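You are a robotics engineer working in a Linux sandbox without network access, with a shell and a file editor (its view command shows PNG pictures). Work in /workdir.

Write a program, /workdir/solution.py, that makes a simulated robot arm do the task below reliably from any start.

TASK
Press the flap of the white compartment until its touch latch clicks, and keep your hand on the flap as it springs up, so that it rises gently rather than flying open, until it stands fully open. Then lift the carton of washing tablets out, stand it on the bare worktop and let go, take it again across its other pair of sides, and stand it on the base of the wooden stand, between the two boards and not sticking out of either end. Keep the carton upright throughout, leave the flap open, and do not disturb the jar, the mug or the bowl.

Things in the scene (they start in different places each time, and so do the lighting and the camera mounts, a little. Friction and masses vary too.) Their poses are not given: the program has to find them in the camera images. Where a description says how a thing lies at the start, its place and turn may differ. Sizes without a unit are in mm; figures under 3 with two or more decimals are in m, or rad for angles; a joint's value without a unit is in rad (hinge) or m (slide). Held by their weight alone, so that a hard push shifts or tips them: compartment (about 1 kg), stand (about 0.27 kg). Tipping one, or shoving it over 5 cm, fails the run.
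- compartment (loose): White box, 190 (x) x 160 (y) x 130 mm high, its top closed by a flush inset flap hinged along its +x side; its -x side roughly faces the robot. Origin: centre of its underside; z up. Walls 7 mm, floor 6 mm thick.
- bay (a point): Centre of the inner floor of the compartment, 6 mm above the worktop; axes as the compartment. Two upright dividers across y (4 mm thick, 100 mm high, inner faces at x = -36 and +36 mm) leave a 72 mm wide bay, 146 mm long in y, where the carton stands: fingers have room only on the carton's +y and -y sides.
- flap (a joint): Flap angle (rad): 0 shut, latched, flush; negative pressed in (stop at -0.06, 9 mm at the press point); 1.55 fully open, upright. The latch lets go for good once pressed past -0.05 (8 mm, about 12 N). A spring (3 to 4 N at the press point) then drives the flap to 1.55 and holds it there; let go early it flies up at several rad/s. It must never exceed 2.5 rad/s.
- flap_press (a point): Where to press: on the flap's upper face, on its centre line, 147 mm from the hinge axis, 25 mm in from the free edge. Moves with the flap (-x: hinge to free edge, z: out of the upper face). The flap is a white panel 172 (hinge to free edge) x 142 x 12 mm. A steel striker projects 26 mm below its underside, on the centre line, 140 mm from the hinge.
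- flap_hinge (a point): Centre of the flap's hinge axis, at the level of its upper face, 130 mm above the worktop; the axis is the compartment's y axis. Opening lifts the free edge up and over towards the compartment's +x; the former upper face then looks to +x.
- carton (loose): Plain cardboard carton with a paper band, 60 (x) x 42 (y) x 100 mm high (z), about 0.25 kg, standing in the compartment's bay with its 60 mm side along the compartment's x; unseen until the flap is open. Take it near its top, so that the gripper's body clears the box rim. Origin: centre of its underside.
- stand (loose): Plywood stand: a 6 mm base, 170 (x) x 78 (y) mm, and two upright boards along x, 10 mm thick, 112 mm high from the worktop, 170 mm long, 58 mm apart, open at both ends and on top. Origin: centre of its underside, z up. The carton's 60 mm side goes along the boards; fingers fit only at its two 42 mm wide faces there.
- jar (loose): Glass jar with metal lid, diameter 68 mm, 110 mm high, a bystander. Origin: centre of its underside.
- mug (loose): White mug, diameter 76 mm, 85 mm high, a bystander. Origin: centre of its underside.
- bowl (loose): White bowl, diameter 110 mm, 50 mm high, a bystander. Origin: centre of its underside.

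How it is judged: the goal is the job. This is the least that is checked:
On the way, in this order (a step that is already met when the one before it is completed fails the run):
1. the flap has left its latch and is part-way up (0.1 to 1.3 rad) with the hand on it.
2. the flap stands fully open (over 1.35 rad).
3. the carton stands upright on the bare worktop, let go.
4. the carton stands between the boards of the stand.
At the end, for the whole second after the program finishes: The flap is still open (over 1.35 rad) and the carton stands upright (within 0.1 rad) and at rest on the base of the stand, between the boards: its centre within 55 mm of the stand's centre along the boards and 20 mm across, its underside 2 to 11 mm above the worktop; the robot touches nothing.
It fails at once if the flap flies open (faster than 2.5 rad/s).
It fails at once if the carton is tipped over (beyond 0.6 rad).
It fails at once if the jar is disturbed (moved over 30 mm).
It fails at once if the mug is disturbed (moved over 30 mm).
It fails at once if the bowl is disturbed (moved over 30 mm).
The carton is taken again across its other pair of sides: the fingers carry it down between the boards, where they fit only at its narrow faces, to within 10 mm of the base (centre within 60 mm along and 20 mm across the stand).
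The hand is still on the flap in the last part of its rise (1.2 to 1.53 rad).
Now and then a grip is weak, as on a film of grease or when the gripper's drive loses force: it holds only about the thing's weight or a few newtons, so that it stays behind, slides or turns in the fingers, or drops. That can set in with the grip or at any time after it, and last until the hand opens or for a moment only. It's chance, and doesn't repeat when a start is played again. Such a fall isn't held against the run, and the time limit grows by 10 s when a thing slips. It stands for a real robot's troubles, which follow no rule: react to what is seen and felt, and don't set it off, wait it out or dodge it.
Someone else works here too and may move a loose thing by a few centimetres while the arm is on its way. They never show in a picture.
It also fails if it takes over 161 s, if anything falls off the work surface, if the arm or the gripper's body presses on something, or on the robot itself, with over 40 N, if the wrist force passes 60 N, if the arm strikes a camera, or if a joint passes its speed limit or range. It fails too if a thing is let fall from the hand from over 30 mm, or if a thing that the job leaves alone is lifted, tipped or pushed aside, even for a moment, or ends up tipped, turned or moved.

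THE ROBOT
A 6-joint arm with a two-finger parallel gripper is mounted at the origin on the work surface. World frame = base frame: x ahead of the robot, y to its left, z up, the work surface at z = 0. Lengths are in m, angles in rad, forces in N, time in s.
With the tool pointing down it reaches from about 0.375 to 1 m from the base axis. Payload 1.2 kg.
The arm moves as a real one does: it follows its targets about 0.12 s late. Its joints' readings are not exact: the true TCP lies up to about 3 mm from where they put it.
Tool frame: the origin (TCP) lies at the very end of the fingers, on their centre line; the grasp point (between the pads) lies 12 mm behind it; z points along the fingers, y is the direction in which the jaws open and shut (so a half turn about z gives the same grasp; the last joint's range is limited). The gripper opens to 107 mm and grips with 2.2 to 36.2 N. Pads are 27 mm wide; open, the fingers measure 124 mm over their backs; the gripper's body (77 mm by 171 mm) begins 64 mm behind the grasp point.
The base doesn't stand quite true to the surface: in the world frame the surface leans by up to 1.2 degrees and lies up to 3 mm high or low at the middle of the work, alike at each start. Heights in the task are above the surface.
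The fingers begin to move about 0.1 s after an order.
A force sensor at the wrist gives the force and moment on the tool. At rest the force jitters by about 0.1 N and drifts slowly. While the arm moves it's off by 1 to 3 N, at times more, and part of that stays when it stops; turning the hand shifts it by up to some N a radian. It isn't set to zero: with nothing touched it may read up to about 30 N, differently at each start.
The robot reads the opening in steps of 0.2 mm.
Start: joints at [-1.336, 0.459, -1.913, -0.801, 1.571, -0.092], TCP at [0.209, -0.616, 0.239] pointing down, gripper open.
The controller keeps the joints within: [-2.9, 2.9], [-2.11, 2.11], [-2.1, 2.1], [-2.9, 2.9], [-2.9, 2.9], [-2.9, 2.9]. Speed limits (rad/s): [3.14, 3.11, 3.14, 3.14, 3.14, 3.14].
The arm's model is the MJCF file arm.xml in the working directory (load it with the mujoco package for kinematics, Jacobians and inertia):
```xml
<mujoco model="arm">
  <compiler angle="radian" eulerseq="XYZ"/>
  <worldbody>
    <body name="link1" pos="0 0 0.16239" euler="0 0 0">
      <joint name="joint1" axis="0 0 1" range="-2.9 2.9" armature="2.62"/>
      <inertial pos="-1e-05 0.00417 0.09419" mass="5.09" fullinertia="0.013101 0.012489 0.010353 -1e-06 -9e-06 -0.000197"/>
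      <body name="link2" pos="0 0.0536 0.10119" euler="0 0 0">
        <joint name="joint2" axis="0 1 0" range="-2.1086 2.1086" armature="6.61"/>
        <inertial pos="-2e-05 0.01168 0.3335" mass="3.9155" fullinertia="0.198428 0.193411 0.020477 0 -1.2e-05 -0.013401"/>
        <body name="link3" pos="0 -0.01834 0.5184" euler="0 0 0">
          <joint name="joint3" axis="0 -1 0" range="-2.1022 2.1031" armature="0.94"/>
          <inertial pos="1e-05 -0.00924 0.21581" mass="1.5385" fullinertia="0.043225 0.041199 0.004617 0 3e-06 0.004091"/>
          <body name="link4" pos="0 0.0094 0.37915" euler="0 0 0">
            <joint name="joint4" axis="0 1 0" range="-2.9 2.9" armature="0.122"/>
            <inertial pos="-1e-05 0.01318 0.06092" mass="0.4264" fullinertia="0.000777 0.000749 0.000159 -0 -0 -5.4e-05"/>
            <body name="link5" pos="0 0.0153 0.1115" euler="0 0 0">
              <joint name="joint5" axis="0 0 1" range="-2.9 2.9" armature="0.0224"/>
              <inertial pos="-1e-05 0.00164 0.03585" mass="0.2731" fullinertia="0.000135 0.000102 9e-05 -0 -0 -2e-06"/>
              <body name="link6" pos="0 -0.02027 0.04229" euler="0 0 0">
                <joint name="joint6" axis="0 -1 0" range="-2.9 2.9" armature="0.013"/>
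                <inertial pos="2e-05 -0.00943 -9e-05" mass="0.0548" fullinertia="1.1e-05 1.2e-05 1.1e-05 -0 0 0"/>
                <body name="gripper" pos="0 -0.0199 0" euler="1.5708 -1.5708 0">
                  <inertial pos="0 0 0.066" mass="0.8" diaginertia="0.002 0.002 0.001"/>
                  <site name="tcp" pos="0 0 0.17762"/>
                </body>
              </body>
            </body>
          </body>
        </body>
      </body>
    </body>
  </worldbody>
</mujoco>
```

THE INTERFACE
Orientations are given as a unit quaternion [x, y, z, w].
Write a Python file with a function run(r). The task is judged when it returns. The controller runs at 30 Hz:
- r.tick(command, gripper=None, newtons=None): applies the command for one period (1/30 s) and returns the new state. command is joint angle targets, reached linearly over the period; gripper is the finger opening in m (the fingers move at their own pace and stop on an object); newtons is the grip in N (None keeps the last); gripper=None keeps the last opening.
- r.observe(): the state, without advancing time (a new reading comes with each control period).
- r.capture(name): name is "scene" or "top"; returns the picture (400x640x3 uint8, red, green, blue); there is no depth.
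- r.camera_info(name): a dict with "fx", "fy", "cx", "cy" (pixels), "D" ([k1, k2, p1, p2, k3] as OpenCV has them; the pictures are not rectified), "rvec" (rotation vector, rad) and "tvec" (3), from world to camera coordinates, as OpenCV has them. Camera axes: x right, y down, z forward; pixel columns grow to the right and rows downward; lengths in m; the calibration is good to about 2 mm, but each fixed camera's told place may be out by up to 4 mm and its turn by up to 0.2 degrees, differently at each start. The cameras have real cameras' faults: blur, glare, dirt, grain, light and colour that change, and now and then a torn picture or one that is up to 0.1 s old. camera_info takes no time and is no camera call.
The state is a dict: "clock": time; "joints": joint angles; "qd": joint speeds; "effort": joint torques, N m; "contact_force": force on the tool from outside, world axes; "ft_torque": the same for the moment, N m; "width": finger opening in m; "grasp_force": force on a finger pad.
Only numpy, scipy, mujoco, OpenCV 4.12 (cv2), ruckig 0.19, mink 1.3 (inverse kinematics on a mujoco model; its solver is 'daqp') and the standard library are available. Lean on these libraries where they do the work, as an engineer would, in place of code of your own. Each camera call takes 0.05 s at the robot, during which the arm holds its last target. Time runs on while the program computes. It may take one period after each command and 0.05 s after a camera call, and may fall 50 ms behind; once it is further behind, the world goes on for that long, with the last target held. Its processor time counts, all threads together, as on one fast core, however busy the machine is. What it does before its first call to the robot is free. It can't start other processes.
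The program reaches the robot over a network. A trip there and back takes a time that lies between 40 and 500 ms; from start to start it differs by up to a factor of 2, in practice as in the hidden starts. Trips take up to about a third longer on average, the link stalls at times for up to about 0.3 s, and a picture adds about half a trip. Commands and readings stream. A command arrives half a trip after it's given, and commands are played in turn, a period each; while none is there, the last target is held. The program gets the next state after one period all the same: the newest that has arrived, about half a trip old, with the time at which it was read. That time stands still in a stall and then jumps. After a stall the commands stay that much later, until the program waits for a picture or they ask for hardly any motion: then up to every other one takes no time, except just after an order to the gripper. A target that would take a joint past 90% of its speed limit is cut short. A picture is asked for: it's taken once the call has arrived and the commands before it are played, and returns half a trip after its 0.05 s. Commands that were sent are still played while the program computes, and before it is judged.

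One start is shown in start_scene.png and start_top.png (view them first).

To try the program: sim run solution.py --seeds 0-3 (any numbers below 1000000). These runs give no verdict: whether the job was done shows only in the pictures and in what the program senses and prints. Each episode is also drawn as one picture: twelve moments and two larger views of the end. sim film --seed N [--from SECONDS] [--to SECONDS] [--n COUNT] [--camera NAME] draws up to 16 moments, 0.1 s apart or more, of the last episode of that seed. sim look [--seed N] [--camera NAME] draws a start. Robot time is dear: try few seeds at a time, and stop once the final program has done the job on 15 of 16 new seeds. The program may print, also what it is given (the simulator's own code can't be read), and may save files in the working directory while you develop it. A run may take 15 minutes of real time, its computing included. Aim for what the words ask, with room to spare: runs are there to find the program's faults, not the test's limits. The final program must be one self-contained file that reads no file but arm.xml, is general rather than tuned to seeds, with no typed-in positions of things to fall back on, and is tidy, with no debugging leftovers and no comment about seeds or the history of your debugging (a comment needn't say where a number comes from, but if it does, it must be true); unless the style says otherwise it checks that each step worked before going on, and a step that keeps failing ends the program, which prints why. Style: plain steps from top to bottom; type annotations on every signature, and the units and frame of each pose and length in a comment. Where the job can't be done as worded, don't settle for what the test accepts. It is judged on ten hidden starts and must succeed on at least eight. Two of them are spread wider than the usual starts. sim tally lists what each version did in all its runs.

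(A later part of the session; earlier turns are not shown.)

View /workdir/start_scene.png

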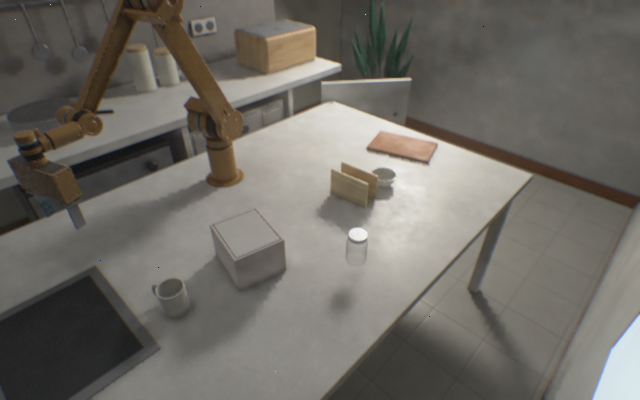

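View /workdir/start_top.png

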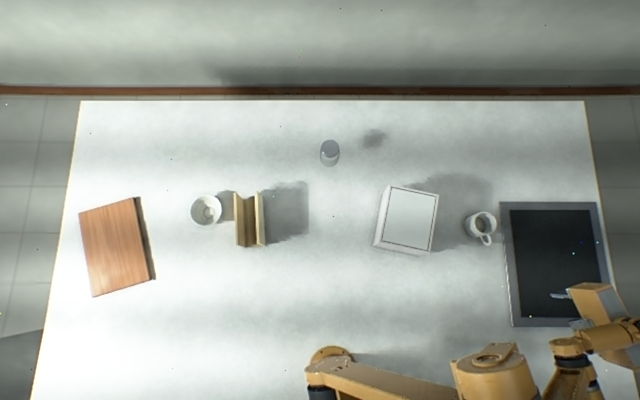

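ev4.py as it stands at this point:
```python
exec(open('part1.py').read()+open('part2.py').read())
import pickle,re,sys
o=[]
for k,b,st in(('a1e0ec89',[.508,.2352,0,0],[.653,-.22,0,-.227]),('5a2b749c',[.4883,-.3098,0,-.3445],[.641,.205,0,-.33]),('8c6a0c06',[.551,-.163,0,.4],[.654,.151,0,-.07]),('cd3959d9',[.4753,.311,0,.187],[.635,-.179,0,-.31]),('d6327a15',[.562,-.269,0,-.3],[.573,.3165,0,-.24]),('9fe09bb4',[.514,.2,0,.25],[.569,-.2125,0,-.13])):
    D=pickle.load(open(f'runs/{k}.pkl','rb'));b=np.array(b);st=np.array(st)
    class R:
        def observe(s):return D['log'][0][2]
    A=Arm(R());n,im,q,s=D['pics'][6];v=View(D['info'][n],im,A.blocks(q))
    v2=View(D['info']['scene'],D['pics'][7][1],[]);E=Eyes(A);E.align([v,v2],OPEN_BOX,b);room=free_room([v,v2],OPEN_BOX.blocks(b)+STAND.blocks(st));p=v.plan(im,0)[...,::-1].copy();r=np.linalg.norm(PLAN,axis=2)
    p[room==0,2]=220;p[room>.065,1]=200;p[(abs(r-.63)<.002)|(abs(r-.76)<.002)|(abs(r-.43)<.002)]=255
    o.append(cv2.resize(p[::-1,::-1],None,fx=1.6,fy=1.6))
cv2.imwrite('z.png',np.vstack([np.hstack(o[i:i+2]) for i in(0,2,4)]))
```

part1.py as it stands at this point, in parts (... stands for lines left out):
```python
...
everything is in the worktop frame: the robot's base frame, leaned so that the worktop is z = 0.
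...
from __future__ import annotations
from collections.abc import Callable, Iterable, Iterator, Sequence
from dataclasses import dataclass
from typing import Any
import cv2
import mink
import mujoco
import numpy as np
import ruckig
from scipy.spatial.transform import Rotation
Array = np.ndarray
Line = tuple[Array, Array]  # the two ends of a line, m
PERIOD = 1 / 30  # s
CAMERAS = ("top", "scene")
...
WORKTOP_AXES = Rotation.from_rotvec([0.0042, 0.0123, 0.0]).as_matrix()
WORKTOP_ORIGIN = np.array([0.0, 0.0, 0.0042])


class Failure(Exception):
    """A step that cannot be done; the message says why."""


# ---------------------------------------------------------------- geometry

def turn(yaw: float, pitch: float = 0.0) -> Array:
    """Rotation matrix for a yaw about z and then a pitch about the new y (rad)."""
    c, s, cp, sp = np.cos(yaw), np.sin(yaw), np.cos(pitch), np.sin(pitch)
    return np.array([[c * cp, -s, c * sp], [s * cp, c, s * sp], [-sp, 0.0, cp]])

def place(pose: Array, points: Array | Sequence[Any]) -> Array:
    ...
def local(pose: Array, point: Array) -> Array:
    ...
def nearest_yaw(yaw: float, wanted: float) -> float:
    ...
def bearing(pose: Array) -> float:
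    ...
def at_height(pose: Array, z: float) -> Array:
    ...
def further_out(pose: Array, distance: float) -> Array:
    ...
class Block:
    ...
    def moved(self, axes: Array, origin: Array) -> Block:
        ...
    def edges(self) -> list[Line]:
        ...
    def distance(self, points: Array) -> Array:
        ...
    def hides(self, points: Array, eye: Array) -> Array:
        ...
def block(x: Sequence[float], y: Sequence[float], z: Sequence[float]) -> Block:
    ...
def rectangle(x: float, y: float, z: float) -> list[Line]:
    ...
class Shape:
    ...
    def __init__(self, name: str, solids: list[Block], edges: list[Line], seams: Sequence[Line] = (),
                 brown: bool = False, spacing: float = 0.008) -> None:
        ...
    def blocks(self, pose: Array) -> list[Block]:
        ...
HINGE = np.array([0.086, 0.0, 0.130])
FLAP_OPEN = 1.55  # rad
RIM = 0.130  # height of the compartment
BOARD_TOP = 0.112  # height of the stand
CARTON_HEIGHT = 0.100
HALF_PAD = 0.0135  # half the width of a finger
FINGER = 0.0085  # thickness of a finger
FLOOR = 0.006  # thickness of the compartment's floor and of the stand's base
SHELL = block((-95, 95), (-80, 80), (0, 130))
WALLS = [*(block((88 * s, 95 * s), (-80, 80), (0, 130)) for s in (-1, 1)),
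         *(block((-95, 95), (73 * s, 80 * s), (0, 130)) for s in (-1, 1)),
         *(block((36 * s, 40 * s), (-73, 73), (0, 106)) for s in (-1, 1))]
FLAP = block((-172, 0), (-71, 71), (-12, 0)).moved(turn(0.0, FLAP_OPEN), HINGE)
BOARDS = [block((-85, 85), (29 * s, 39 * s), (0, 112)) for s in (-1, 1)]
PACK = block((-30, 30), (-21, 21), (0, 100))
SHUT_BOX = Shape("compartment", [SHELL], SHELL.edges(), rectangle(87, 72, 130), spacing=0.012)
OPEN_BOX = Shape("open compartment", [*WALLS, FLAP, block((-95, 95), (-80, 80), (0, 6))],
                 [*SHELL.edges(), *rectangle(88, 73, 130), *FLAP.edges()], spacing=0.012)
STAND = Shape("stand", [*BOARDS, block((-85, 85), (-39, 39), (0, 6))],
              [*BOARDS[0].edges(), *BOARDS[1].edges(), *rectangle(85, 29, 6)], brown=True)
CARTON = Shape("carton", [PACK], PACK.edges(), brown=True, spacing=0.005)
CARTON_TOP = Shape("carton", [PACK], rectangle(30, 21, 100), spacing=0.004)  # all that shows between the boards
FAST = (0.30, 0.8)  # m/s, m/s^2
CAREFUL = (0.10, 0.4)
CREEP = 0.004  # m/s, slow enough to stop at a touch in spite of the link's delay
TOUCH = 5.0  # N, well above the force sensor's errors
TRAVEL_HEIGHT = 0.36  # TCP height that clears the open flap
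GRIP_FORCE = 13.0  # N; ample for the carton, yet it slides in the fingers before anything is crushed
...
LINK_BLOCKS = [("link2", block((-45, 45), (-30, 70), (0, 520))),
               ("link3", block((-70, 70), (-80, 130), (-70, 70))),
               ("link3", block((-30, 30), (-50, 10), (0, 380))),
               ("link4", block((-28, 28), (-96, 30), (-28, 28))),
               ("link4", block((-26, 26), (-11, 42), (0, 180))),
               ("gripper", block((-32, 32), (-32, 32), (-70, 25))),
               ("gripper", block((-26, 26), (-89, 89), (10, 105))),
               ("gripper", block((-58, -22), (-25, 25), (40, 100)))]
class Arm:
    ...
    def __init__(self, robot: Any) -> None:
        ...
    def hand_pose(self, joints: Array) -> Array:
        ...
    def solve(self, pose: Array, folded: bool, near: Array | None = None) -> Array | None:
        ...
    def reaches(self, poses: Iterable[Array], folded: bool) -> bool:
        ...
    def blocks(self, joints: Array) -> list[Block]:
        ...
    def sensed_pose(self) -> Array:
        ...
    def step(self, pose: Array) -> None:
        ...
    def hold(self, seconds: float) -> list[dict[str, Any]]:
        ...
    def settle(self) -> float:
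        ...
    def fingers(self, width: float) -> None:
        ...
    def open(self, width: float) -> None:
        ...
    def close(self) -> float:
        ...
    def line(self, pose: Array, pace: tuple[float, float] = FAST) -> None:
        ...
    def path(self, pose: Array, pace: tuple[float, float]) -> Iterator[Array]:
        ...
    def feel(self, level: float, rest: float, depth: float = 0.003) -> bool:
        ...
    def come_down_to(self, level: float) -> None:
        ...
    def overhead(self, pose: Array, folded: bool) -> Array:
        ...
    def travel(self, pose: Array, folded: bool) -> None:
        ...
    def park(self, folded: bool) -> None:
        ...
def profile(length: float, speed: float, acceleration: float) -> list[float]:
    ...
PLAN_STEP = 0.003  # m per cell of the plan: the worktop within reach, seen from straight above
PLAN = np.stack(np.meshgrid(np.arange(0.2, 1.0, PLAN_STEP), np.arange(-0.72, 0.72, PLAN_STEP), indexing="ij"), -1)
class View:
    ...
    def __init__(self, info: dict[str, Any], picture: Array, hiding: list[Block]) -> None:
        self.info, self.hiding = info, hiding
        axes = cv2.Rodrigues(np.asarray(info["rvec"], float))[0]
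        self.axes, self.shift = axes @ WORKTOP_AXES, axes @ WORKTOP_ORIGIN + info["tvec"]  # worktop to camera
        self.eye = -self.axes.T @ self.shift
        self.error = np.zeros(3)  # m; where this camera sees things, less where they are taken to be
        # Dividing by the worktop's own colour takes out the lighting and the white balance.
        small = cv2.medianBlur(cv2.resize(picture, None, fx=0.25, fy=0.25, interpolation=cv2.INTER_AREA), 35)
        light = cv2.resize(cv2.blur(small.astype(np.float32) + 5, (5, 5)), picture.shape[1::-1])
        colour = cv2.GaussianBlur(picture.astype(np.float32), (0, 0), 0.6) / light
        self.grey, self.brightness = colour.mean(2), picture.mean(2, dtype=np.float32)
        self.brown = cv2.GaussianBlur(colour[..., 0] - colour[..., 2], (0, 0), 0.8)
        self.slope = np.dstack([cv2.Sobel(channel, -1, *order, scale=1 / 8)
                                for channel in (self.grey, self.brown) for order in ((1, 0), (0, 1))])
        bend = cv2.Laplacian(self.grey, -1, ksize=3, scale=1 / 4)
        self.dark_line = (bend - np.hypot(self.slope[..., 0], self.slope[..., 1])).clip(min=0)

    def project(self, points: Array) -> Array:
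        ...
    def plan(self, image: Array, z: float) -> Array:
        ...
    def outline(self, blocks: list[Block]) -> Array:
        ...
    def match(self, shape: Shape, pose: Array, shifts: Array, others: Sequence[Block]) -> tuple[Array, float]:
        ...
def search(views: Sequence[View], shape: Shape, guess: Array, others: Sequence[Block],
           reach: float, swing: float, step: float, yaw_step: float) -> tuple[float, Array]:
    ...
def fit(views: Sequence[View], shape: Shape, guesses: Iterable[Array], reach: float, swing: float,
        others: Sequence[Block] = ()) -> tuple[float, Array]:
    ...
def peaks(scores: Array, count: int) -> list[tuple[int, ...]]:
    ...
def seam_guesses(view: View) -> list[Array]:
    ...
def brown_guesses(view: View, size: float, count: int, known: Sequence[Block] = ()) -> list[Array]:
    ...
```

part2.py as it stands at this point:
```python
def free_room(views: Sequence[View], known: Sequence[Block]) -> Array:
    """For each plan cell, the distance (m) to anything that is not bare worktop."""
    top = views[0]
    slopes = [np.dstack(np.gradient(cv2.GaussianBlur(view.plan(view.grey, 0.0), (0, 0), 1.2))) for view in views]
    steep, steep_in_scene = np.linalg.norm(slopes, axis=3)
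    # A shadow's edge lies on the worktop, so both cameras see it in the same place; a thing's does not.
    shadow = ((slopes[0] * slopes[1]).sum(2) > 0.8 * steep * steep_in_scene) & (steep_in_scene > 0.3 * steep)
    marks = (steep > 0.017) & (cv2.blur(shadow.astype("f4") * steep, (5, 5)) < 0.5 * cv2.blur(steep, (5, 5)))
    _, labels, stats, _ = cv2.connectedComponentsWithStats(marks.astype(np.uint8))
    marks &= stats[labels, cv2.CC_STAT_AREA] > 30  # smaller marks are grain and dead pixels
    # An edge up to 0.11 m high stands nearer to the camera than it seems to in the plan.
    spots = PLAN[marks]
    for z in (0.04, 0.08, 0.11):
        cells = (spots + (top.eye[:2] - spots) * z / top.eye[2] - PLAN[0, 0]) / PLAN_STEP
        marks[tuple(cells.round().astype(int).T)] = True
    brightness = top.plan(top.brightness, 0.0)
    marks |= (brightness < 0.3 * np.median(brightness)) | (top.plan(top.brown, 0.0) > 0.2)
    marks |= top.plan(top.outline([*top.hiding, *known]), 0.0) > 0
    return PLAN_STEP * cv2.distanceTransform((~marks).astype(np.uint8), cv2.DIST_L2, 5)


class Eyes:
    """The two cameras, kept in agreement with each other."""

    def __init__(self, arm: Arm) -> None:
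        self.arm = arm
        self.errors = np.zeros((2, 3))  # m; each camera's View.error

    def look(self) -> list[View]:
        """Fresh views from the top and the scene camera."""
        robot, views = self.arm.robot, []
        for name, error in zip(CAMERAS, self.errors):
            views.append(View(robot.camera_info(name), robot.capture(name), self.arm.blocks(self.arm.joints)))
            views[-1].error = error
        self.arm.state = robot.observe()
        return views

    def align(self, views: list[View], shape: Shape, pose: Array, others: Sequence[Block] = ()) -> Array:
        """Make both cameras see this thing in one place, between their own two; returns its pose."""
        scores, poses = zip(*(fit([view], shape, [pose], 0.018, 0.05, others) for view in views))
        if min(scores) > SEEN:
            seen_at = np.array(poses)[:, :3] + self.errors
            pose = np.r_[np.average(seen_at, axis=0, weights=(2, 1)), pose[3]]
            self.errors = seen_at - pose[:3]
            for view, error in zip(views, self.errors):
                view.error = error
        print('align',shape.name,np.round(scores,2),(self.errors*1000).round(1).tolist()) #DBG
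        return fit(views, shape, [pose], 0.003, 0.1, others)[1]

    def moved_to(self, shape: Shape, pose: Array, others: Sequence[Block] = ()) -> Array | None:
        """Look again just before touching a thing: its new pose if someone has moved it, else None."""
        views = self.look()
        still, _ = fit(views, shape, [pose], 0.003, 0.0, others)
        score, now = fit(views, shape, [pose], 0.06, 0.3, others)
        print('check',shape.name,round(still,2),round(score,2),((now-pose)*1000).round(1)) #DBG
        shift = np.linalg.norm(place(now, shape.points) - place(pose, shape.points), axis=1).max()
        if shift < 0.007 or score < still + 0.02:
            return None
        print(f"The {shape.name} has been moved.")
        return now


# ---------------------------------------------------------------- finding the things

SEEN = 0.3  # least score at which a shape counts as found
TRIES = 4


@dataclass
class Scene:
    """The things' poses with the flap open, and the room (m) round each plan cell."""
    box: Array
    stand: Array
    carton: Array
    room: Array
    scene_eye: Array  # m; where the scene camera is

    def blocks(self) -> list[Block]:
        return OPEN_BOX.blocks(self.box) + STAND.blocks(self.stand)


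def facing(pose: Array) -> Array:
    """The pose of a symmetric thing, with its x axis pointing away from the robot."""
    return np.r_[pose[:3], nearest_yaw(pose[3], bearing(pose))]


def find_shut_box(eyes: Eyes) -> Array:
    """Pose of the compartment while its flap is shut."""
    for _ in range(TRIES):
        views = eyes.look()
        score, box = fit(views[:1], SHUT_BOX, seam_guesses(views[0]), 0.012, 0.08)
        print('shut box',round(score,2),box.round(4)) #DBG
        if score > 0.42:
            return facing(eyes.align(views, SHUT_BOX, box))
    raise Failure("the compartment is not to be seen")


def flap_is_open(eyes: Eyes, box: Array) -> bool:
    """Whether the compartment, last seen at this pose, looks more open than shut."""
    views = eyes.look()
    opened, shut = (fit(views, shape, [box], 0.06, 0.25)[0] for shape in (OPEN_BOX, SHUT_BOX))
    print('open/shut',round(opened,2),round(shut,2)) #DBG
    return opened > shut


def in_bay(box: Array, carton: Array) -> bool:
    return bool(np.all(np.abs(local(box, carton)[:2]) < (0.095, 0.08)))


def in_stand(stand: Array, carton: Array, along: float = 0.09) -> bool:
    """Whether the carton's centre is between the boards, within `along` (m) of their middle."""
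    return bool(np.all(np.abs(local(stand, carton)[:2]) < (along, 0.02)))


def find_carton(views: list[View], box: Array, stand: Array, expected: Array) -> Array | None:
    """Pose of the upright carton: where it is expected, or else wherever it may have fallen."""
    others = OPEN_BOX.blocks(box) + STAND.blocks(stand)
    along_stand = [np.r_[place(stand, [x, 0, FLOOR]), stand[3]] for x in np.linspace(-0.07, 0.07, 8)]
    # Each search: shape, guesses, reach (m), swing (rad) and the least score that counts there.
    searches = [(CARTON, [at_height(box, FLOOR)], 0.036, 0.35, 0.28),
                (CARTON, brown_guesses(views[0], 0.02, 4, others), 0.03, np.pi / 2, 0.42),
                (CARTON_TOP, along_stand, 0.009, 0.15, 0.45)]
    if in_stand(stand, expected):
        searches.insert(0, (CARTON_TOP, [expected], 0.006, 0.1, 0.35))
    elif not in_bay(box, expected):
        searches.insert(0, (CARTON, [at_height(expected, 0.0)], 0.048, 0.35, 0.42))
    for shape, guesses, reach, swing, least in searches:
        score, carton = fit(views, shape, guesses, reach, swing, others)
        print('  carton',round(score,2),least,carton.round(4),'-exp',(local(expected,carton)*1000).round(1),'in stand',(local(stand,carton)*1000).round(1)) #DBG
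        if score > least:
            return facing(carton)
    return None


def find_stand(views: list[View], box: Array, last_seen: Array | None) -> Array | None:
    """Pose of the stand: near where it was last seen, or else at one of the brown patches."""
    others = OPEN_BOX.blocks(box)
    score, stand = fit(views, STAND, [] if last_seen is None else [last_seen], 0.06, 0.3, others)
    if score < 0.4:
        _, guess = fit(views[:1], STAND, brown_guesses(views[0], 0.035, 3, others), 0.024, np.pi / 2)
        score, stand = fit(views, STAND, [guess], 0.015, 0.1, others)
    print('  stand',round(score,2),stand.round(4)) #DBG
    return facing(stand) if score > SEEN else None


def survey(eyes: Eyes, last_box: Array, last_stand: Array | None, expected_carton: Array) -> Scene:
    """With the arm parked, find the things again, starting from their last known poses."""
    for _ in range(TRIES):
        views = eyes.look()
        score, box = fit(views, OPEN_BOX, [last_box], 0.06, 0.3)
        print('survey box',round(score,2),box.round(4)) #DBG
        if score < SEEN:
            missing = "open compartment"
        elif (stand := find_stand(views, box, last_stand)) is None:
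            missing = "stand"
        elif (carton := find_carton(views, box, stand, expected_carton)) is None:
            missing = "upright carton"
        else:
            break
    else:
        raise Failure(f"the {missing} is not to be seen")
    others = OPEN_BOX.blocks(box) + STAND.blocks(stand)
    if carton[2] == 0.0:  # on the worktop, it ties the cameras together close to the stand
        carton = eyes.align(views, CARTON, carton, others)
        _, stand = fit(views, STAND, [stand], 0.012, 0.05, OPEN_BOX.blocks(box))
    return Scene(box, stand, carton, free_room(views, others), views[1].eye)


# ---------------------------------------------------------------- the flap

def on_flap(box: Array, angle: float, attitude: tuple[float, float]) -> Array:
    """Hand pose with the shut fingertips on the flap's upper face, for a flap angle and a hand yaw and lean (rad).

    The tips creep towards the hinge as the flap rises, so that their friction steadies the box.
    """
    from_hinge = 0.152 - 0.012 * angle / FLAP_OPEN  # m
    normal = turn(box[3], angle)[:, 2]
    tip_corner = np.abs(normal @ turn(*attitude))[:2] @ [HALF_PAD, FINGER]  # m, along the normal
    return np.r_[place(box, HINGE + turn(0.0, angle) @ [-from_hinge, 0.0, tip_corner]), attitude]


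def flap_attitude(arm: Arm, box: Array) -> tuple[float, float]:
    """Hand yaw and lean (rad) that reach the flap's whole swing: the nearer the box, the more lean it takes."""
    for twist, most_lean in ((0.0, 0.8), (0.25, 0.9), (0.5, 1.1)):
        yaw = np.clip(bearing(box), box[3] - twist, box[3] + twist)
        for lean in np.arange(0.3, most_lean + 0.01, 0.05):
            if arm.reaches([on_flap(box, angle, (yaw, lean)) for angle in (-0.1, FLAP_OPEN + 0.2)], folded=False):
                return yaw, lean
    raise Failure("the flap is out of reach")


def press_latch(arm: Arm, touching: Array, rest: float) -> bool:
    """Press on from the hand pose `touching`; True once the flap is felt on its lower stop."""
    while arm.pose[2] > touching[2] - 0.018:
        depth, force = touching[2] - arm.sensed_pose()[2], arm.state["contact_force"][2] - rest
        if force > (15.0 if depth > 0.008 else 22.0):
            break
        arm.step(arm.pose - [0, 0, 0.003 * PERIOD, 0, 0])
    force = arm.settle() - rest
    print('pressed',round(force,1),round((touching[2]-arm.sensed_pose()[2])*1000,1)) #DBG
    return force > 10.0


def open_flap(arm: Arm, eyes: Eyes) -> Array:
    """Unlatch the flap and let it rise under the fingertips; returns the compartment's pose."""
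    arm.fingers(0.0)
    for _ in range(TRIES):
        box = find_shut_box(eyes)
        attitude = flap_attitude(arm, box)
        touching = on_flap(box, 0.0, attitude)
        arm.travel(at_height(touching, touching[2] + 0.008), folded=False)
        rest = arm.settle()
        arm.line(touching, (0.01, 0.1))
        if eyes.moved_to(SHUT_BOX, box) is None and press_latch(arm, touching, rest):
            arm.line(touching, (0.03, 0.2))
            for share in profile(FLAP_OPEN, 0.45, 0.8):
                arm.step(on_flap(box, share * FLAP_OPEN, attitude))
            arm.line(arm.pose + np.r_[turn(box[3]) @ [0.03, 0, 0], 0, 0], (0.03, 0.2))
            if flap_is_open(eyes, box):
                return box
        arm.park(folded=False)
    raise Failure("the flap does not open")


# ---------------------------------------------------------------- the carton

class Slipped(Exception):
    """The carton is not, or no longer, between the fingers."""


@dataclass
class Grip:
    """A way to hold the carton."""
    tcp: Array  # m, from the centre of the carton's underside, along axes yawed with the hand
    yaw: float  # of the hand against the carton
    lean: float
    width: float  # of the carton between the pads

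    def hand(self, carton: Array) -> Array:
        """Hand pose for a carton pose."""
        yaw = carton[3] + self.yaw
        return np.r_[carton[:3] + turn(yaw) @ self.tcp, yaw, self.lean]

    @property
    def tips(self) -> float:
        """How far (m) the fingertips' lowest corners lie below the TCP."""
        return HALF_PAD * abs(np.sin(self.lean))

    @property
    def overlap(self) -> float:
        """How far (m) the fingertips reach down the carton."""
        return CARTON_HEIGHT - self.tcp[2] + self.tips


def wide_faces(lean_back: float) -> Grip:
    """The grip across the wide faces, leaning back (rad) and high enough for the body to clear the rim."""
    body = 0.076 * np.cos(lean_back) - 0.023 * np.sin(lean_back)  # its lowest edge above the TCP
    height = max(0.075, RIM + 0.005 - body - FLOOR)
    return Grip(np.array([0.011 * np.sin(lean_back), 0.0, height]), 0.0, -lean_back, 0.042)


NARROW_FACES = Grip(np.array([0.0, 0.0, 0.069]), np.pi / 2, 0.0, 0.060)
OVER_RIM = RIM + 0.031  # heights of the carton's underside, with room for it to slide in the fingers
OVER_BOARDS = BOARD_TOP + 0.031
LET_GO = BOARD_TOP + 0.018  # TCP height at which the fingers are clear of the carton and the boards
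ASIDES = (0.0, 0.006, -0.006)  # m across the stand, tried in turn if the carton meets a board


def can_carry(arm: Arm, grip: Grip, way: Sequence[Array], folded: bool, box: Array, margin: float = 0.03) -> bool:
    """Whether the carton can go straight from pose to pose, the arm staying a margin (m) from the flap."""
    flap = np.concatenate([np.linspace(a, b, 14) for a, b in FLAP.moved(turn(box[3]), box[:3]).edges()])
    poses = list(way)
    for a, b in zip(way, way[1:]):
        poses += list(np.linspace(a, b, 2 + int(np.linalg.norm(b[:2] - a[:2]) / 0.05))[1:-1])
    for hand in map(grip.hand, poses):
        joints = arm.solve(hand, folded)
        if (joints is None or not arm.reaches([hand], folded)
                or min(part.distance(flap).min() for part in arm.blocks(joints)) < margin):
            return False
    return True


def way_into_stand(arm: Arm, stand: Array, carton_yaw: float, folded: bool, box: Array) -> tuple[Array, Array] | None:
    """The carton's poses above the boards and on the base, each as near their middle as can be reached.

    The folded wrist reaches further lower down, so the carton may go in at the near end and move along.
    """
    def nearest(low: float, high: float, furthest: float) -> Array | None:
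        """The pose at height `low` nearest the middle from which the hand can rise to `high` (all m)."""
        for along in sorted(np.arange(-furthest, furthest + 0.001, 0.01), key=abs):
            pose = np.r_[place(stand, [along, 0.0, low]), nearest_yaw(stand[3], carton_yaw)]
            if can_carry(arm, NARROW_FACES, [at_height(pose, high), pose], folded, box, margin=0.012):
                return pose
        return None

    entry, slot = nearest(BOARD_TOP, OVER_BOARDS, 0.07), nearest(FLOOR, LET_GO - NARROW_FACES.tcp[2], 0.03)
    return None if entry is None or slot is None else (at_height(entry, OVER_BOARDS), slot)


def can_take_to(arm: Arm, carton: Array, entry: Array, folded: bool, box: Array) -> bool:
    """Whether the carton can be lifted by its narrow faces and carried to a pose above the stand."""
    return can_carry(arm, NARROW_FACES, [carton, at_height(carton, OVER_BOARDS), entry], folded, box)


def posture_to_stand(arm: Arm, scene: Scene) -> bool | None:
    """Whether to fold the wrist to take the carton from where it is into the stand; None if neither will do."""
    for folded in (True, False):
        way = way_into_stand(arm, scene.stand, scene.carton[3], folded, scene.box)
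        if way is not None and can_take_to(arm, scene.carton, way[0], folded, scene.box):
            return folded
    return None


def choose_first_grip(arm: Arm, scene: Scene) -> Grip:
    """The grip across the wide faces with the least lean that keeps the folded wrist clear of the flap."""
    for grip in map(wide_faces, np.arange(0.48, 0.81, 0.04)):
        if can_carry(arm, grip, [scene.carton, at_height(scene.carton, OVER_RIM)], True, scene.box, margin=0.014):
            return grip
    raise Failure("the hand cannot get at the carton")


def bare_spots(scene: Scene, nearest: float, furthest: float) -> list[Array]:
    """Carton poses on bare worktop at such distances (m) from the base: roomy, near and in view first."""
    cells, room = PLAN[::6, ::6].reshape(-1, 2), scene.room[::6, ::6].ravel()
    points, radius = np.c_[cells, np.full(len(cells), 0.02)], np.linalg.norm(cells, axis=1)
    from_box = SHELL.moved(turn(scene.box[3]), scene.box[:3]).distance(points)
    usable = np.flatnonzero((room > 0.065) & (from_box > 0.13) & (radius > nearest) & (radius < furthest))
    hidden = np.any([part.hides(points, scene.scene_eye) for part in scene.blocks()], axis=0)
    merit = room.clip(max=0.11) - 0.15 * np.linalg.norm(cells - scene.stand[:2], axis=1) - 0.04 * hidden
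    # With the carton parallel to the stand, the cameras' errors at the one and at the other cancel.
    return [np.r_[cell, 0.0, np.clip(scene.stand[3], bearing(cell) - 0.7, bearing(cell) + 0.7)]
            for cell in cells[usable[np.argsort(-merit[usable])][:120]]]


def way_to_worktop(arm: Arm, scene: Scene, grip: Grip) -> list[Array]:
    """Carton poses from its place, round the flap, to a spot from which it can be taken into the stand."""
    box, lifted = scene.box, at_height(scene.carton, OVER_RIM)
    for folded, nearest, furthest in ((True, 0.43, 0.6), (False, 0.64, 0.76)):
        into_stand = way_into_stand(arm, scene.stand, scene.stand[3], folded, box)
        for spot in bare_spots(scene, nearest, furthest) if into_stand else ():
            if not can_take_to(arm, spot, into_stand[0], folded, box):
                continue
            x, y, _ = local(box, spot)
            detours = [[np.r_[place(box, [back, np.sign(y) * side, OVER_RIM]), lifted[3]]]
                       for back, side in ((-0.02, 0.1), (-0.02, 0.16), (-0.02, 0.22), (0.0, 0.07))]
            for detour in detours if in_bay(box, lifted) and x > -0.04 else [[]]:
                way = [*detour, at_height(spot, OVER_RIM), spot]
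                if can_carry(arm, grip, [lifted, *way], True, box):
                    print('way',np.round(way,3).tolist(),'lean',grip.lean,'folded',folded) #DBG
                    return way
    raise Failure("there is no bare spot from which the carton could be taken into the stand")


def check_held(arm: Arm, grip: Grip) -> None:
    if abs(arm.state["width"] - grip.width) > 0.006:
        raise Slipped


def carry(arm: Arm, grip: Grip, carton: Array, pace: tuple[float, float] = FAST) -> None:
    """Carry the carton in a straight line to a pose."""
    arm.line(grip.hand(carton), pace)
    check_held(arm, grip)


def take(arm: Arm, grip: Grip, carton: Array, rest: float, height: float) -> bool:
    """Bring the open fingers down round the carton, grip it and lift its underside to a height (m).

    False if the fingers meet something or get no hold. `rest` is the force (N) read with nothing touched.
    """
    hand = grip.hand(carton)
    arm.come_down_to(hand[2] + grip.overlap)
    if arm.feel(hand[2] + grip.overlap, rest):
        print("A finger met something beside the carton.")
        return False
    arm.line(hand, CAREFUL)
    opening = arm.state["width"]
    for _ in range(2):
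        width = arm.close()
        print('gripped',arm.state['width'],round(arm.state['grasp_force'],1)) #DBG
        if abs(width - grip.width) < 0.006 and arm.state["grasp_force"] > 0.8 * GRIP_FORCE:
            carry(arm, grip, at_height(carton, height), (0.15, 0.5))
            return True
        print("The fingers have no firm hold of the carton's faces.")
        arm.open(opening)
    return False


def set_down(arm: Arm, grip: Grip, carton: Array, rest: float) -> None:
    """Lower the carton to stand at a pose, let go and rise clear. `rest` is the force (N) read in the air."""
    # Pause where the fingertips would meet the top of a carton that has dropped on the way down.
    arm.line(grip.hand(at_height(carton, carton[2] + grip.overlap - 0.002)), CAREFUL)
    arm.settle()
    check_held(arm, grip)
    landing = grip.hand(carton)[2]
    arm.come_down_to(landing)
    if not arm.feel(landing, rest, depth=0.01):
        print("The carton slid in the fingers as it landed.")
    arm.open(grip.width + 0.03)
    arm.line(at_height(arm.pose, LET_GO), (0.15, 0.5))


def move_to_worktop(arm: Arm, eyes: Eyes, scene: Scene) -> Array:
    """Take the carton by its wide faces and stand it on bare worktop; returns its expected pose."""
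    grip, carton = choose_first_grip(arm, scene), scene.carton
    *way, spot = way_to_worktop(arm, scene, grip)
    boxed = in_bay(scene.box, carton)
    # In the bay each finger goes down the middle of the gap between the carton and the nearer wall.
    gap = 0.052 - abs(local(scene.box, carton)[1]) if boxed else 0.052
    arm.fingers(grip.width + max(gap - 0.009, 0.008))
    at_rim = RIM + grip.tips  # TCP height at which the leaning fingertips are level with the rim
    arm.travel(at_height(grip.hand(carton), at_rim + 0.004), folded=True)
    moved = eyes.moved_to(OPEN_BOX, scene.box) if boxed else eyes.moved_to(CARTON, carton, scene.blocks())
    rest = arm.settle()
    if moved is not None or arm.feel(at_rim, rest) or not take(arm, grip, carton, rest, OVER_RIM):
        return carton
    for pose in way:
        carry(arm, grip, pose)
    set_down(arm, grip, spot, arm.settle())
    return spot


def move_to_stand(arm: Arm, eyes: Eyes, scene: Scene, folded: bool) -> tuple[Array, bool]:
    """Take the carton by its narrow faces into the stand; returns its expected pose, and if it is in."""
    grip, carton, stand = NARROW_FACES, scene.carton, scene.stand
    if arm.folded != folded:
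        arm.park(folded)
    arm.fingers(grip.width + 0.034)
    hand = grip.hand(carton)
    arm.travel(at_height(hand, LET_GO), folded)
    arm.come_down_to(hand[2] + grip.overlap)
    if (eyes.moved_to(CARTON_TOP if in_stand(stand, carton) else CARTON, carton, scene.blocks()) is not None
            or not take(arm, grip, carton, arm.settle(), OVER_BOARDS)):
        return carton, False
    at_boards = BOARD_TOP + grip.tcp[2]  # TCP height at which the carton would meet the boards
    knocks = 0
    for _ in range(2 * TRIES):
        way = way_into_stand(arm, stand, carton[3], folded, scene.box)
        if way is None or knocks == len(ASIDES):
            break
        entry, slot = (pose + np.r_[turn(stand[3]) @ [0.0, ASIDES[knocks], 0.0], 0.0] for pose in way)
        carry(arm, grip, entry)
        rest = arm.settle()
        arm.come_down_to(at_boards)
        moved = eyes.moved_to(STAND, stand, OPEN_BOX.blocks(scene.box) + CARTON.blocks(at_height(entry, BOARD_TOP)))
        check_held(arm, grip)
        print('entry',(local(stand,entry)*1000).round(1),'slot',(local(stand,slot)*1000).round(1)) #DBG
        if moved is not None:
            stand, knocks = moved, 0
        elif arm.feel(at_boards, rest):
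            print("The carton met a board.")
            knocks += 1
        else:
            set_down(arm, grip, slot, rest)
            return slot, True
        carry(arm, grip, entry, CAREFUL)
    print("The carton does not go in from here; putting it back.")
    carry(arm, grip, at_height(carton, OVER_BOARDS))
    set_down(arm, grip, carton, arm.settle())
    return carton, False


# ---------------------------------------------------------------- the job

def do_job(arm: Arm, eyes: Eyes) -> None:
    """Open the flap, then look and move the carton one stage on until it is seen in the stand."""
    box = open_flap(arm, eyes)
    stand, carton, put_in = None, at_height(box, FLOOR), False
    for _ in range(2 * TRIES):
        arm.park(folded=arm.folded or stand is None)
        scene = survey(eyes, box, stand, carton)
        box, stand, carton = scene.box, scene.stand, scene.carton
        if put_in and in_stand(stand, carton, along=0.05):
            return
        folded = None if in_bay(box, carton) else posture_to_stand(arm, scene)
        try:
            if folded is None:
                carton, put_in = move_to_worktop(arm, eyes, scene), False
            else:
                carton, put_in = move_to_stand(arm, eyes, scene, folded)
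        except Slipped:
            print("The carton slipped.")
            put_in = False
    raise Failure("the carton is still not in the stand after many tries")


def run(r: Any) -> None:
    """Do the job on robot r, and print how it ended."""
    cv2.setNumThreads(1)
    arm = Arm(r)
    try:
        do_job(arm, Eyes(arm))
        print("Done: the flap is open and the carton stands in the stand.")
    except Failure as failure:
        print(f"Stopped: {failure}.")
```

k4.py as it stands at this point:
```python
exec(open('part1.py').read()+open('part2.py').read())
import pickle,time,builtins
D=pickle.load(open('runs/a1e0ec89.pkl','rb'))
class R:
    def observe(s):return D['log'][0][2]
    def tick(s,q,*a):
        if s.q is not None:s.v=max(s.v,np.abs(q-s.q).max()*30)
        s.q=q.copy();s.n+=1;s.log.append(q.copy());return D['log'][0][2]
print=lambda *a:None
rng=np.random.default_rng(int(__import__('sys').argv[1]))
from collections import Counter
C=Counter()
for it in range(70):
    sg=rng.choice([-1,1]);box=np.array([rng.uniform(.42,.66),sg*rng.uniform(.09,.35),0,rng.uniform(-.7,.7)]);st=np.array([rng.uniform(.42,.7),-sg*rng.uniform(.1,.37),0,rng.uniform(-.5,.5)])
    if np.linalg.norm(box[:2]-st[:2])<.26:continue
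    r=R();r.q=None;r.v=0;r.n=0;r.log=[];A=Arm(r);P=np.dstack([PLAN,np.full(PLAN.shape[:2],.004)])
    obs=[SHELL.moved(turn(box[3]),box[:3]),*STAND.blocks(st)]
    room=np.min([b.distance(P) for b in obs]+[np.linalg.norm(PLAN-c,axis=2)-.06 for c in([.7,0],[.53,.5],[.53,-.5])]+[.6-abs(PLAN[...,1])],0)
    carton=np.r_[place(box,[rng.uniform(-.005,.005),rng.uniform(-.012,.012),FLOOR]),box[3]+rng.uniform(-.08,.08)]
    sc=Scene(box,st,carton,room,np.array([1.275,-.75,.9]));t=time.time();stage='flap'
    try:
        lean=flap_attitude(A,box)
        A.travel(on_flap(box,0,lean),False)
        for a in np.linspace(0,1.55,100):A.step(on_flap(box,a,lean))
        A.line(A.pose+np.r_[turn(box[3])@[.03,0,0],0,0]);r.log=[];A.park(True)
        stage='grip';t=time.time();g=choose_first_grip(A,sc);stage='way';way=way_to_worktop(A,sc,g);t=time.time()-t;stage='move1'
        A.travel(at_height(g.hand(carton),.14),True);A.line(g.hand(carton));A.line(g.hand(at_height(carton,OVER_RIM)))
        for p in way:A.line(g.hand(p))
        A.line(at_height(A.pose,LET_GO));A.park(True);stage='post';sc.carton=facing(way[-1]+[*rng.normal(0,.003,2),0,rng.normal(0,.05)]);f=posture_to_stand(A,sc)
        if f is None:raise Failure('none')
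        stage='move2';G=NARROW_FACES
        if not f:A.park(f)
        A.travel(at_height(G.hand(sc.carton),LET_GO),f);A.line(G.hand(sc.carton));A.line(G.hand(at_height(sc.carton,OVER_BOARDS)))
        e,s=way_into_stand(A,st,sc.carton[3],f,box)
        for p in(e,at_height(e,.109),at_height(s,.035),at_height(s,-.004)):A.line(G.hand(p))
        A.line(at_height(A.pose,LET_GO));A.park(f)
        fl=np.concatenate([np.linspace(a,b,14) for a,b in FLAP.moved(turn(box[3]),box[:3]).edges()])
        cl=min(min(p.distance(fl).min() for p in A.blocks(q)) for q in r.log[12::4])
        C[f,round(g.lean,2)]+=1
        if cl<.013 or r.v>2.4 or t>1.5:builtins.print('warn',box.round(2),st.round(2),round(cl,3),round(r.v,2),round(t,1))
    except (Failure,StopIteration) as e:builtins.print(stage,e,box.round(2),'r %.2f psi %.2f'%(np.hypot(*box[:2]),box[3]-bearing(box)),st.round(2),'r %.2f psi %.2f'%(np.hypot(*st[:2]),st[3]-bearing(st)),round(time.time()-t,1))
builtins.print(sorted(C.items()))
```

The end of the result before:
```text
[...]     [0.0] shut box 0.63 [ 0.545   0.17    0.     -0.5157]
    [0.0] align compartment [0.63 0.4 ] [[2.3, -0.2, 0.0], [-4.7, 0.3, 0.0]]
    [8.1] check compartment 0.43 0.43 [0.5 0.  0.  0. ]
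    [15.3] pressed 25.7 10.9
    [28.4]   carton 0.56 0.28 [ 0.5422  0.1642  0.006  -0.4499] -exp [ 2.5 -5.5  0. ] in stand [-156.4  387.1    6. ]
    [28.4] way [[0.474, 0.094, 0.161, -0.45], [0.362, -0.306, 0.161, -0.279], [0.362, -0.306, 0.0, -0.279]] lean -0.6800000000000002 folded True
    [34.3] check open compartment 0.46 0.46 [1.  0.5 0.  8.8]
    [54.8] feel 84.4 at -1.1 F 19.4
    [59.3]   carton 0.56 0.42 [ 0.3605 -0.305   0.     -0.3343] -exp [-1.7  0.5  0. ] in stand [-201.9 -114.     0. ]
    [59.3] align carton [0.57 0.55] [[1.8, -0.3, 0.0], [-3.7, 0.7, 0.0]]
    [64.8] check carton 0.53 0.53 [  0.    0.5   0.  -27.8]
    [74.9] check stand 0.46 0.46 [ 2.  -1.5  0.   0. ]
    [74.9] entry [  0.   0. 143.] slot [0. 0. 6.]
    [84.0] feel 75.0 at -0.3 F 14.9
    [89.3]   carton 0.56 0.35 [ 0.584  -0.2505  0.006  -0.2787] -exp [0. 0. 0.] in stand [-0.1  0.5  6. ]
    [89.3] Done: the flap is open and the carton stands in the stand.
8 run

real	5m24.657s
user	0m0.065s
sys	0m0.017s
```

```bash
cd /workdir; cat > ev4.py <<'E'
exec(open('part1.py').read()+open('part2.py').read())
import pickle,re,sys,builtins
txt=''.join(open(f).read() for f in sys.argv[1:]);o=[];print=lambda *a:None;seen=set()
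for blk in txt.split('key ')[1:]:
    k=blk[:8]
    if k in seen:continue
    seen.add(k);D=pickle.load(open(f'runs/{k}.pkl','rb'));g=lambda p:np.array(re.search(p,blk)[1].split(),float)
    b=g(r'survey box \S+ \[(.*?)\]');st=g(r'  stand \S+ \[(.*?)\]');e=eval(re.search(r'align compartment \[.*?\] (.*)',blk)[1])
    class R:
        def observe(s):return D['log'][0][2]
    A=Arm(R());V=[View(D['info'][n],im,A.blocks(q)) for n,im,q,s in D['pics'][6:8]]
    for v,x in zip(V,e):v.error=np.array(x)/1000
    v=V[0];sl=np.hypot(*np.gradient(cv2.GaussianBlur(v.plan(v.grey,0.),(0,0),1.2)));builtins.print(k,np.median(sl).round(4))
    room=free_room(V,OPEN_BOX.blocks(b)+STAND.blocks(st));p=v.plan(D['pics'][6][1],0)[...,::-1].copy();r=np.linalg.norm(PLAN,axis=2)
    p[room==0,2]=220;p[room==0,0]//=2;p[room>.065,1]=200;p[(abs(r-.6)<.002)|(abs(r-.43)<.002)]=255
    o.append(p[::-1,::-1])
while len(o)%3:o.append(o[0]*0)
cv2.imwrite('z.png',np.vstack([np.hstack(o[i:i+3]) for i in range(0,len(o),3)]))
E
python ev4.py out3.txt out2.txt
```

View /workdir/z.png

```text
a1e0ec89 0.005
6e353efa 0.0072
91b0680b 0.0045
6783d13c 0.0053
caeb01bc 0.0042
efb20d9f 0.0041
70684383 0.0129
aa06e600 0.0045
df75784d 0.0044
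21e1dbd7 0.0042
1be5bc52 0.0057
3b3bdc03 0.0085
43ed1f8c 0.005
```

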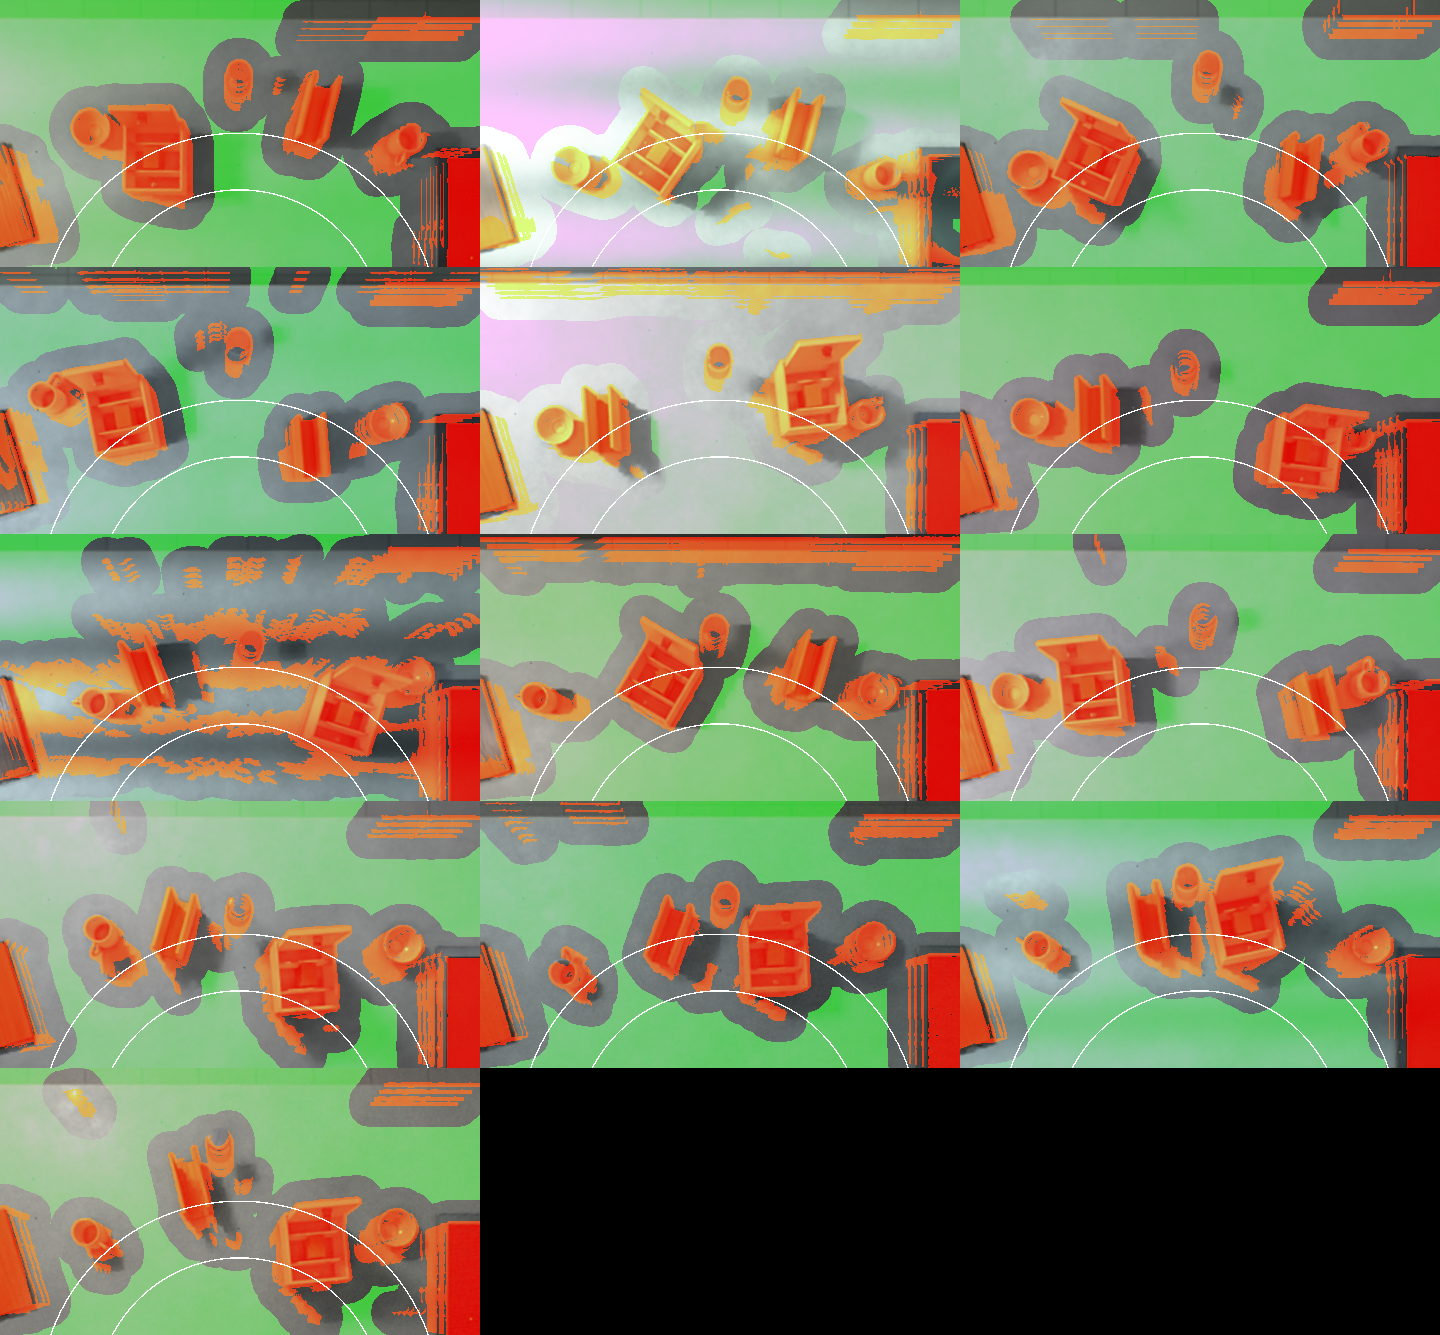

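```bash
cd /workdir; python - <<'E'
s=open('part1.py').read()
s=s.replace('''(0, 0), 0.6) / light
''','''(0, 0), 0.6) / light
        bands = np.median(colour.mean(2), axis=1, keepdims=True)  # flickering lamps stripe the rows
        colour /= cv2.blur(bands, (1, 5)).clip(min=0.1)[..., None]
''')
s=s.replace('''# ---------------------------------------------------------------- geometry''','''class Setback(Exception):
    """A step that did not work this time and is worth another look; the message says why."""


# ---------------------------------------------------------------- geometry''')
open('part1.py','w').write(s)
s=open('part2.py').read()
a=s.index("class Slipped");b=s.index("@dataclass\nclass Grip")
s=s[:a]+s[b:]
s=s.replace("        raise Slipped\n",'        raise Setback("the carton slipped from the fingers")\n')
s=s.replace('raise Failure("there is no bare','raise Setback("there is no bare').replace('raise Failure("the hand cannot get at','raise Setback("the hand cannot get at')
s=s.replace('''        except Slipped:
            print("The carton slipped.")
            put_in = False
''','''        except Setback as setback:
            print(f"Looking again: {setback}.")
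            put_in = False
''')
s=s.replace('''[back, np.sign(y) * side, OVER_RIM]), lifted[3]]]
                       for back, side in ((-0.02, 0.1), (-0.02, 0.16), (-0.02, 0.22), (0.0, 0.07))]''','''[-0.02, np.sign(y) * side, z]), lifted[3]]]
                       for z in (OVER_RIM, OVER_RIM + 0.08) for side in (0.1, 0.16, 0.22)]''')
s=s.replace('''        _, stand = fit(views, STAND, [stand], 0.012, 0.05, OPEN_BOX.blocks(box))
''','''        _, stand = fit(views, STAND, [stand], 0.012, 0.05, OPEN_BOX.blocks(box))
        # From above, the boards' faces are easily mistaken for their tops; the side view has the last word.
        score, refined = fit(views[1:], STAND, [stand], 0.0, 0.0, OPEN_BOX.blocks(box) + CARTON.blocks(carton))
        print('refined',round(score,2),(local(stand,refined)*1000).round(1)) #DBG
        stand = refined if score > 0.4 else stand
''')
open('part2.py','w').write(s)
s=open('k4.py').read()
s=s.replace("(Failure,StopIteration)","(Failure,Setback)")
open('k4.py','w').write(s)
E
(for i in 1 2 3; do OMP_NUM_THREADS=1 python k4.py $i > k$i.txt 2>&1 & done; wait; cat k1.txt k2.txt k3.txt | grep -v '^\[') ; python ev4.py out3.txt out2.txt >/dev/null
```

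View /workdir/z.png

```text
warn [ 0.46  0.1   0.   -0.61] [ 0.69 -0.27  0.    0.45] 0.017 1.99 2.3
warn [ 0.44  0.13  0.   -0.65] [ 0.56 -0.26  0.    0.03] 0.014 1.99 2.3
```

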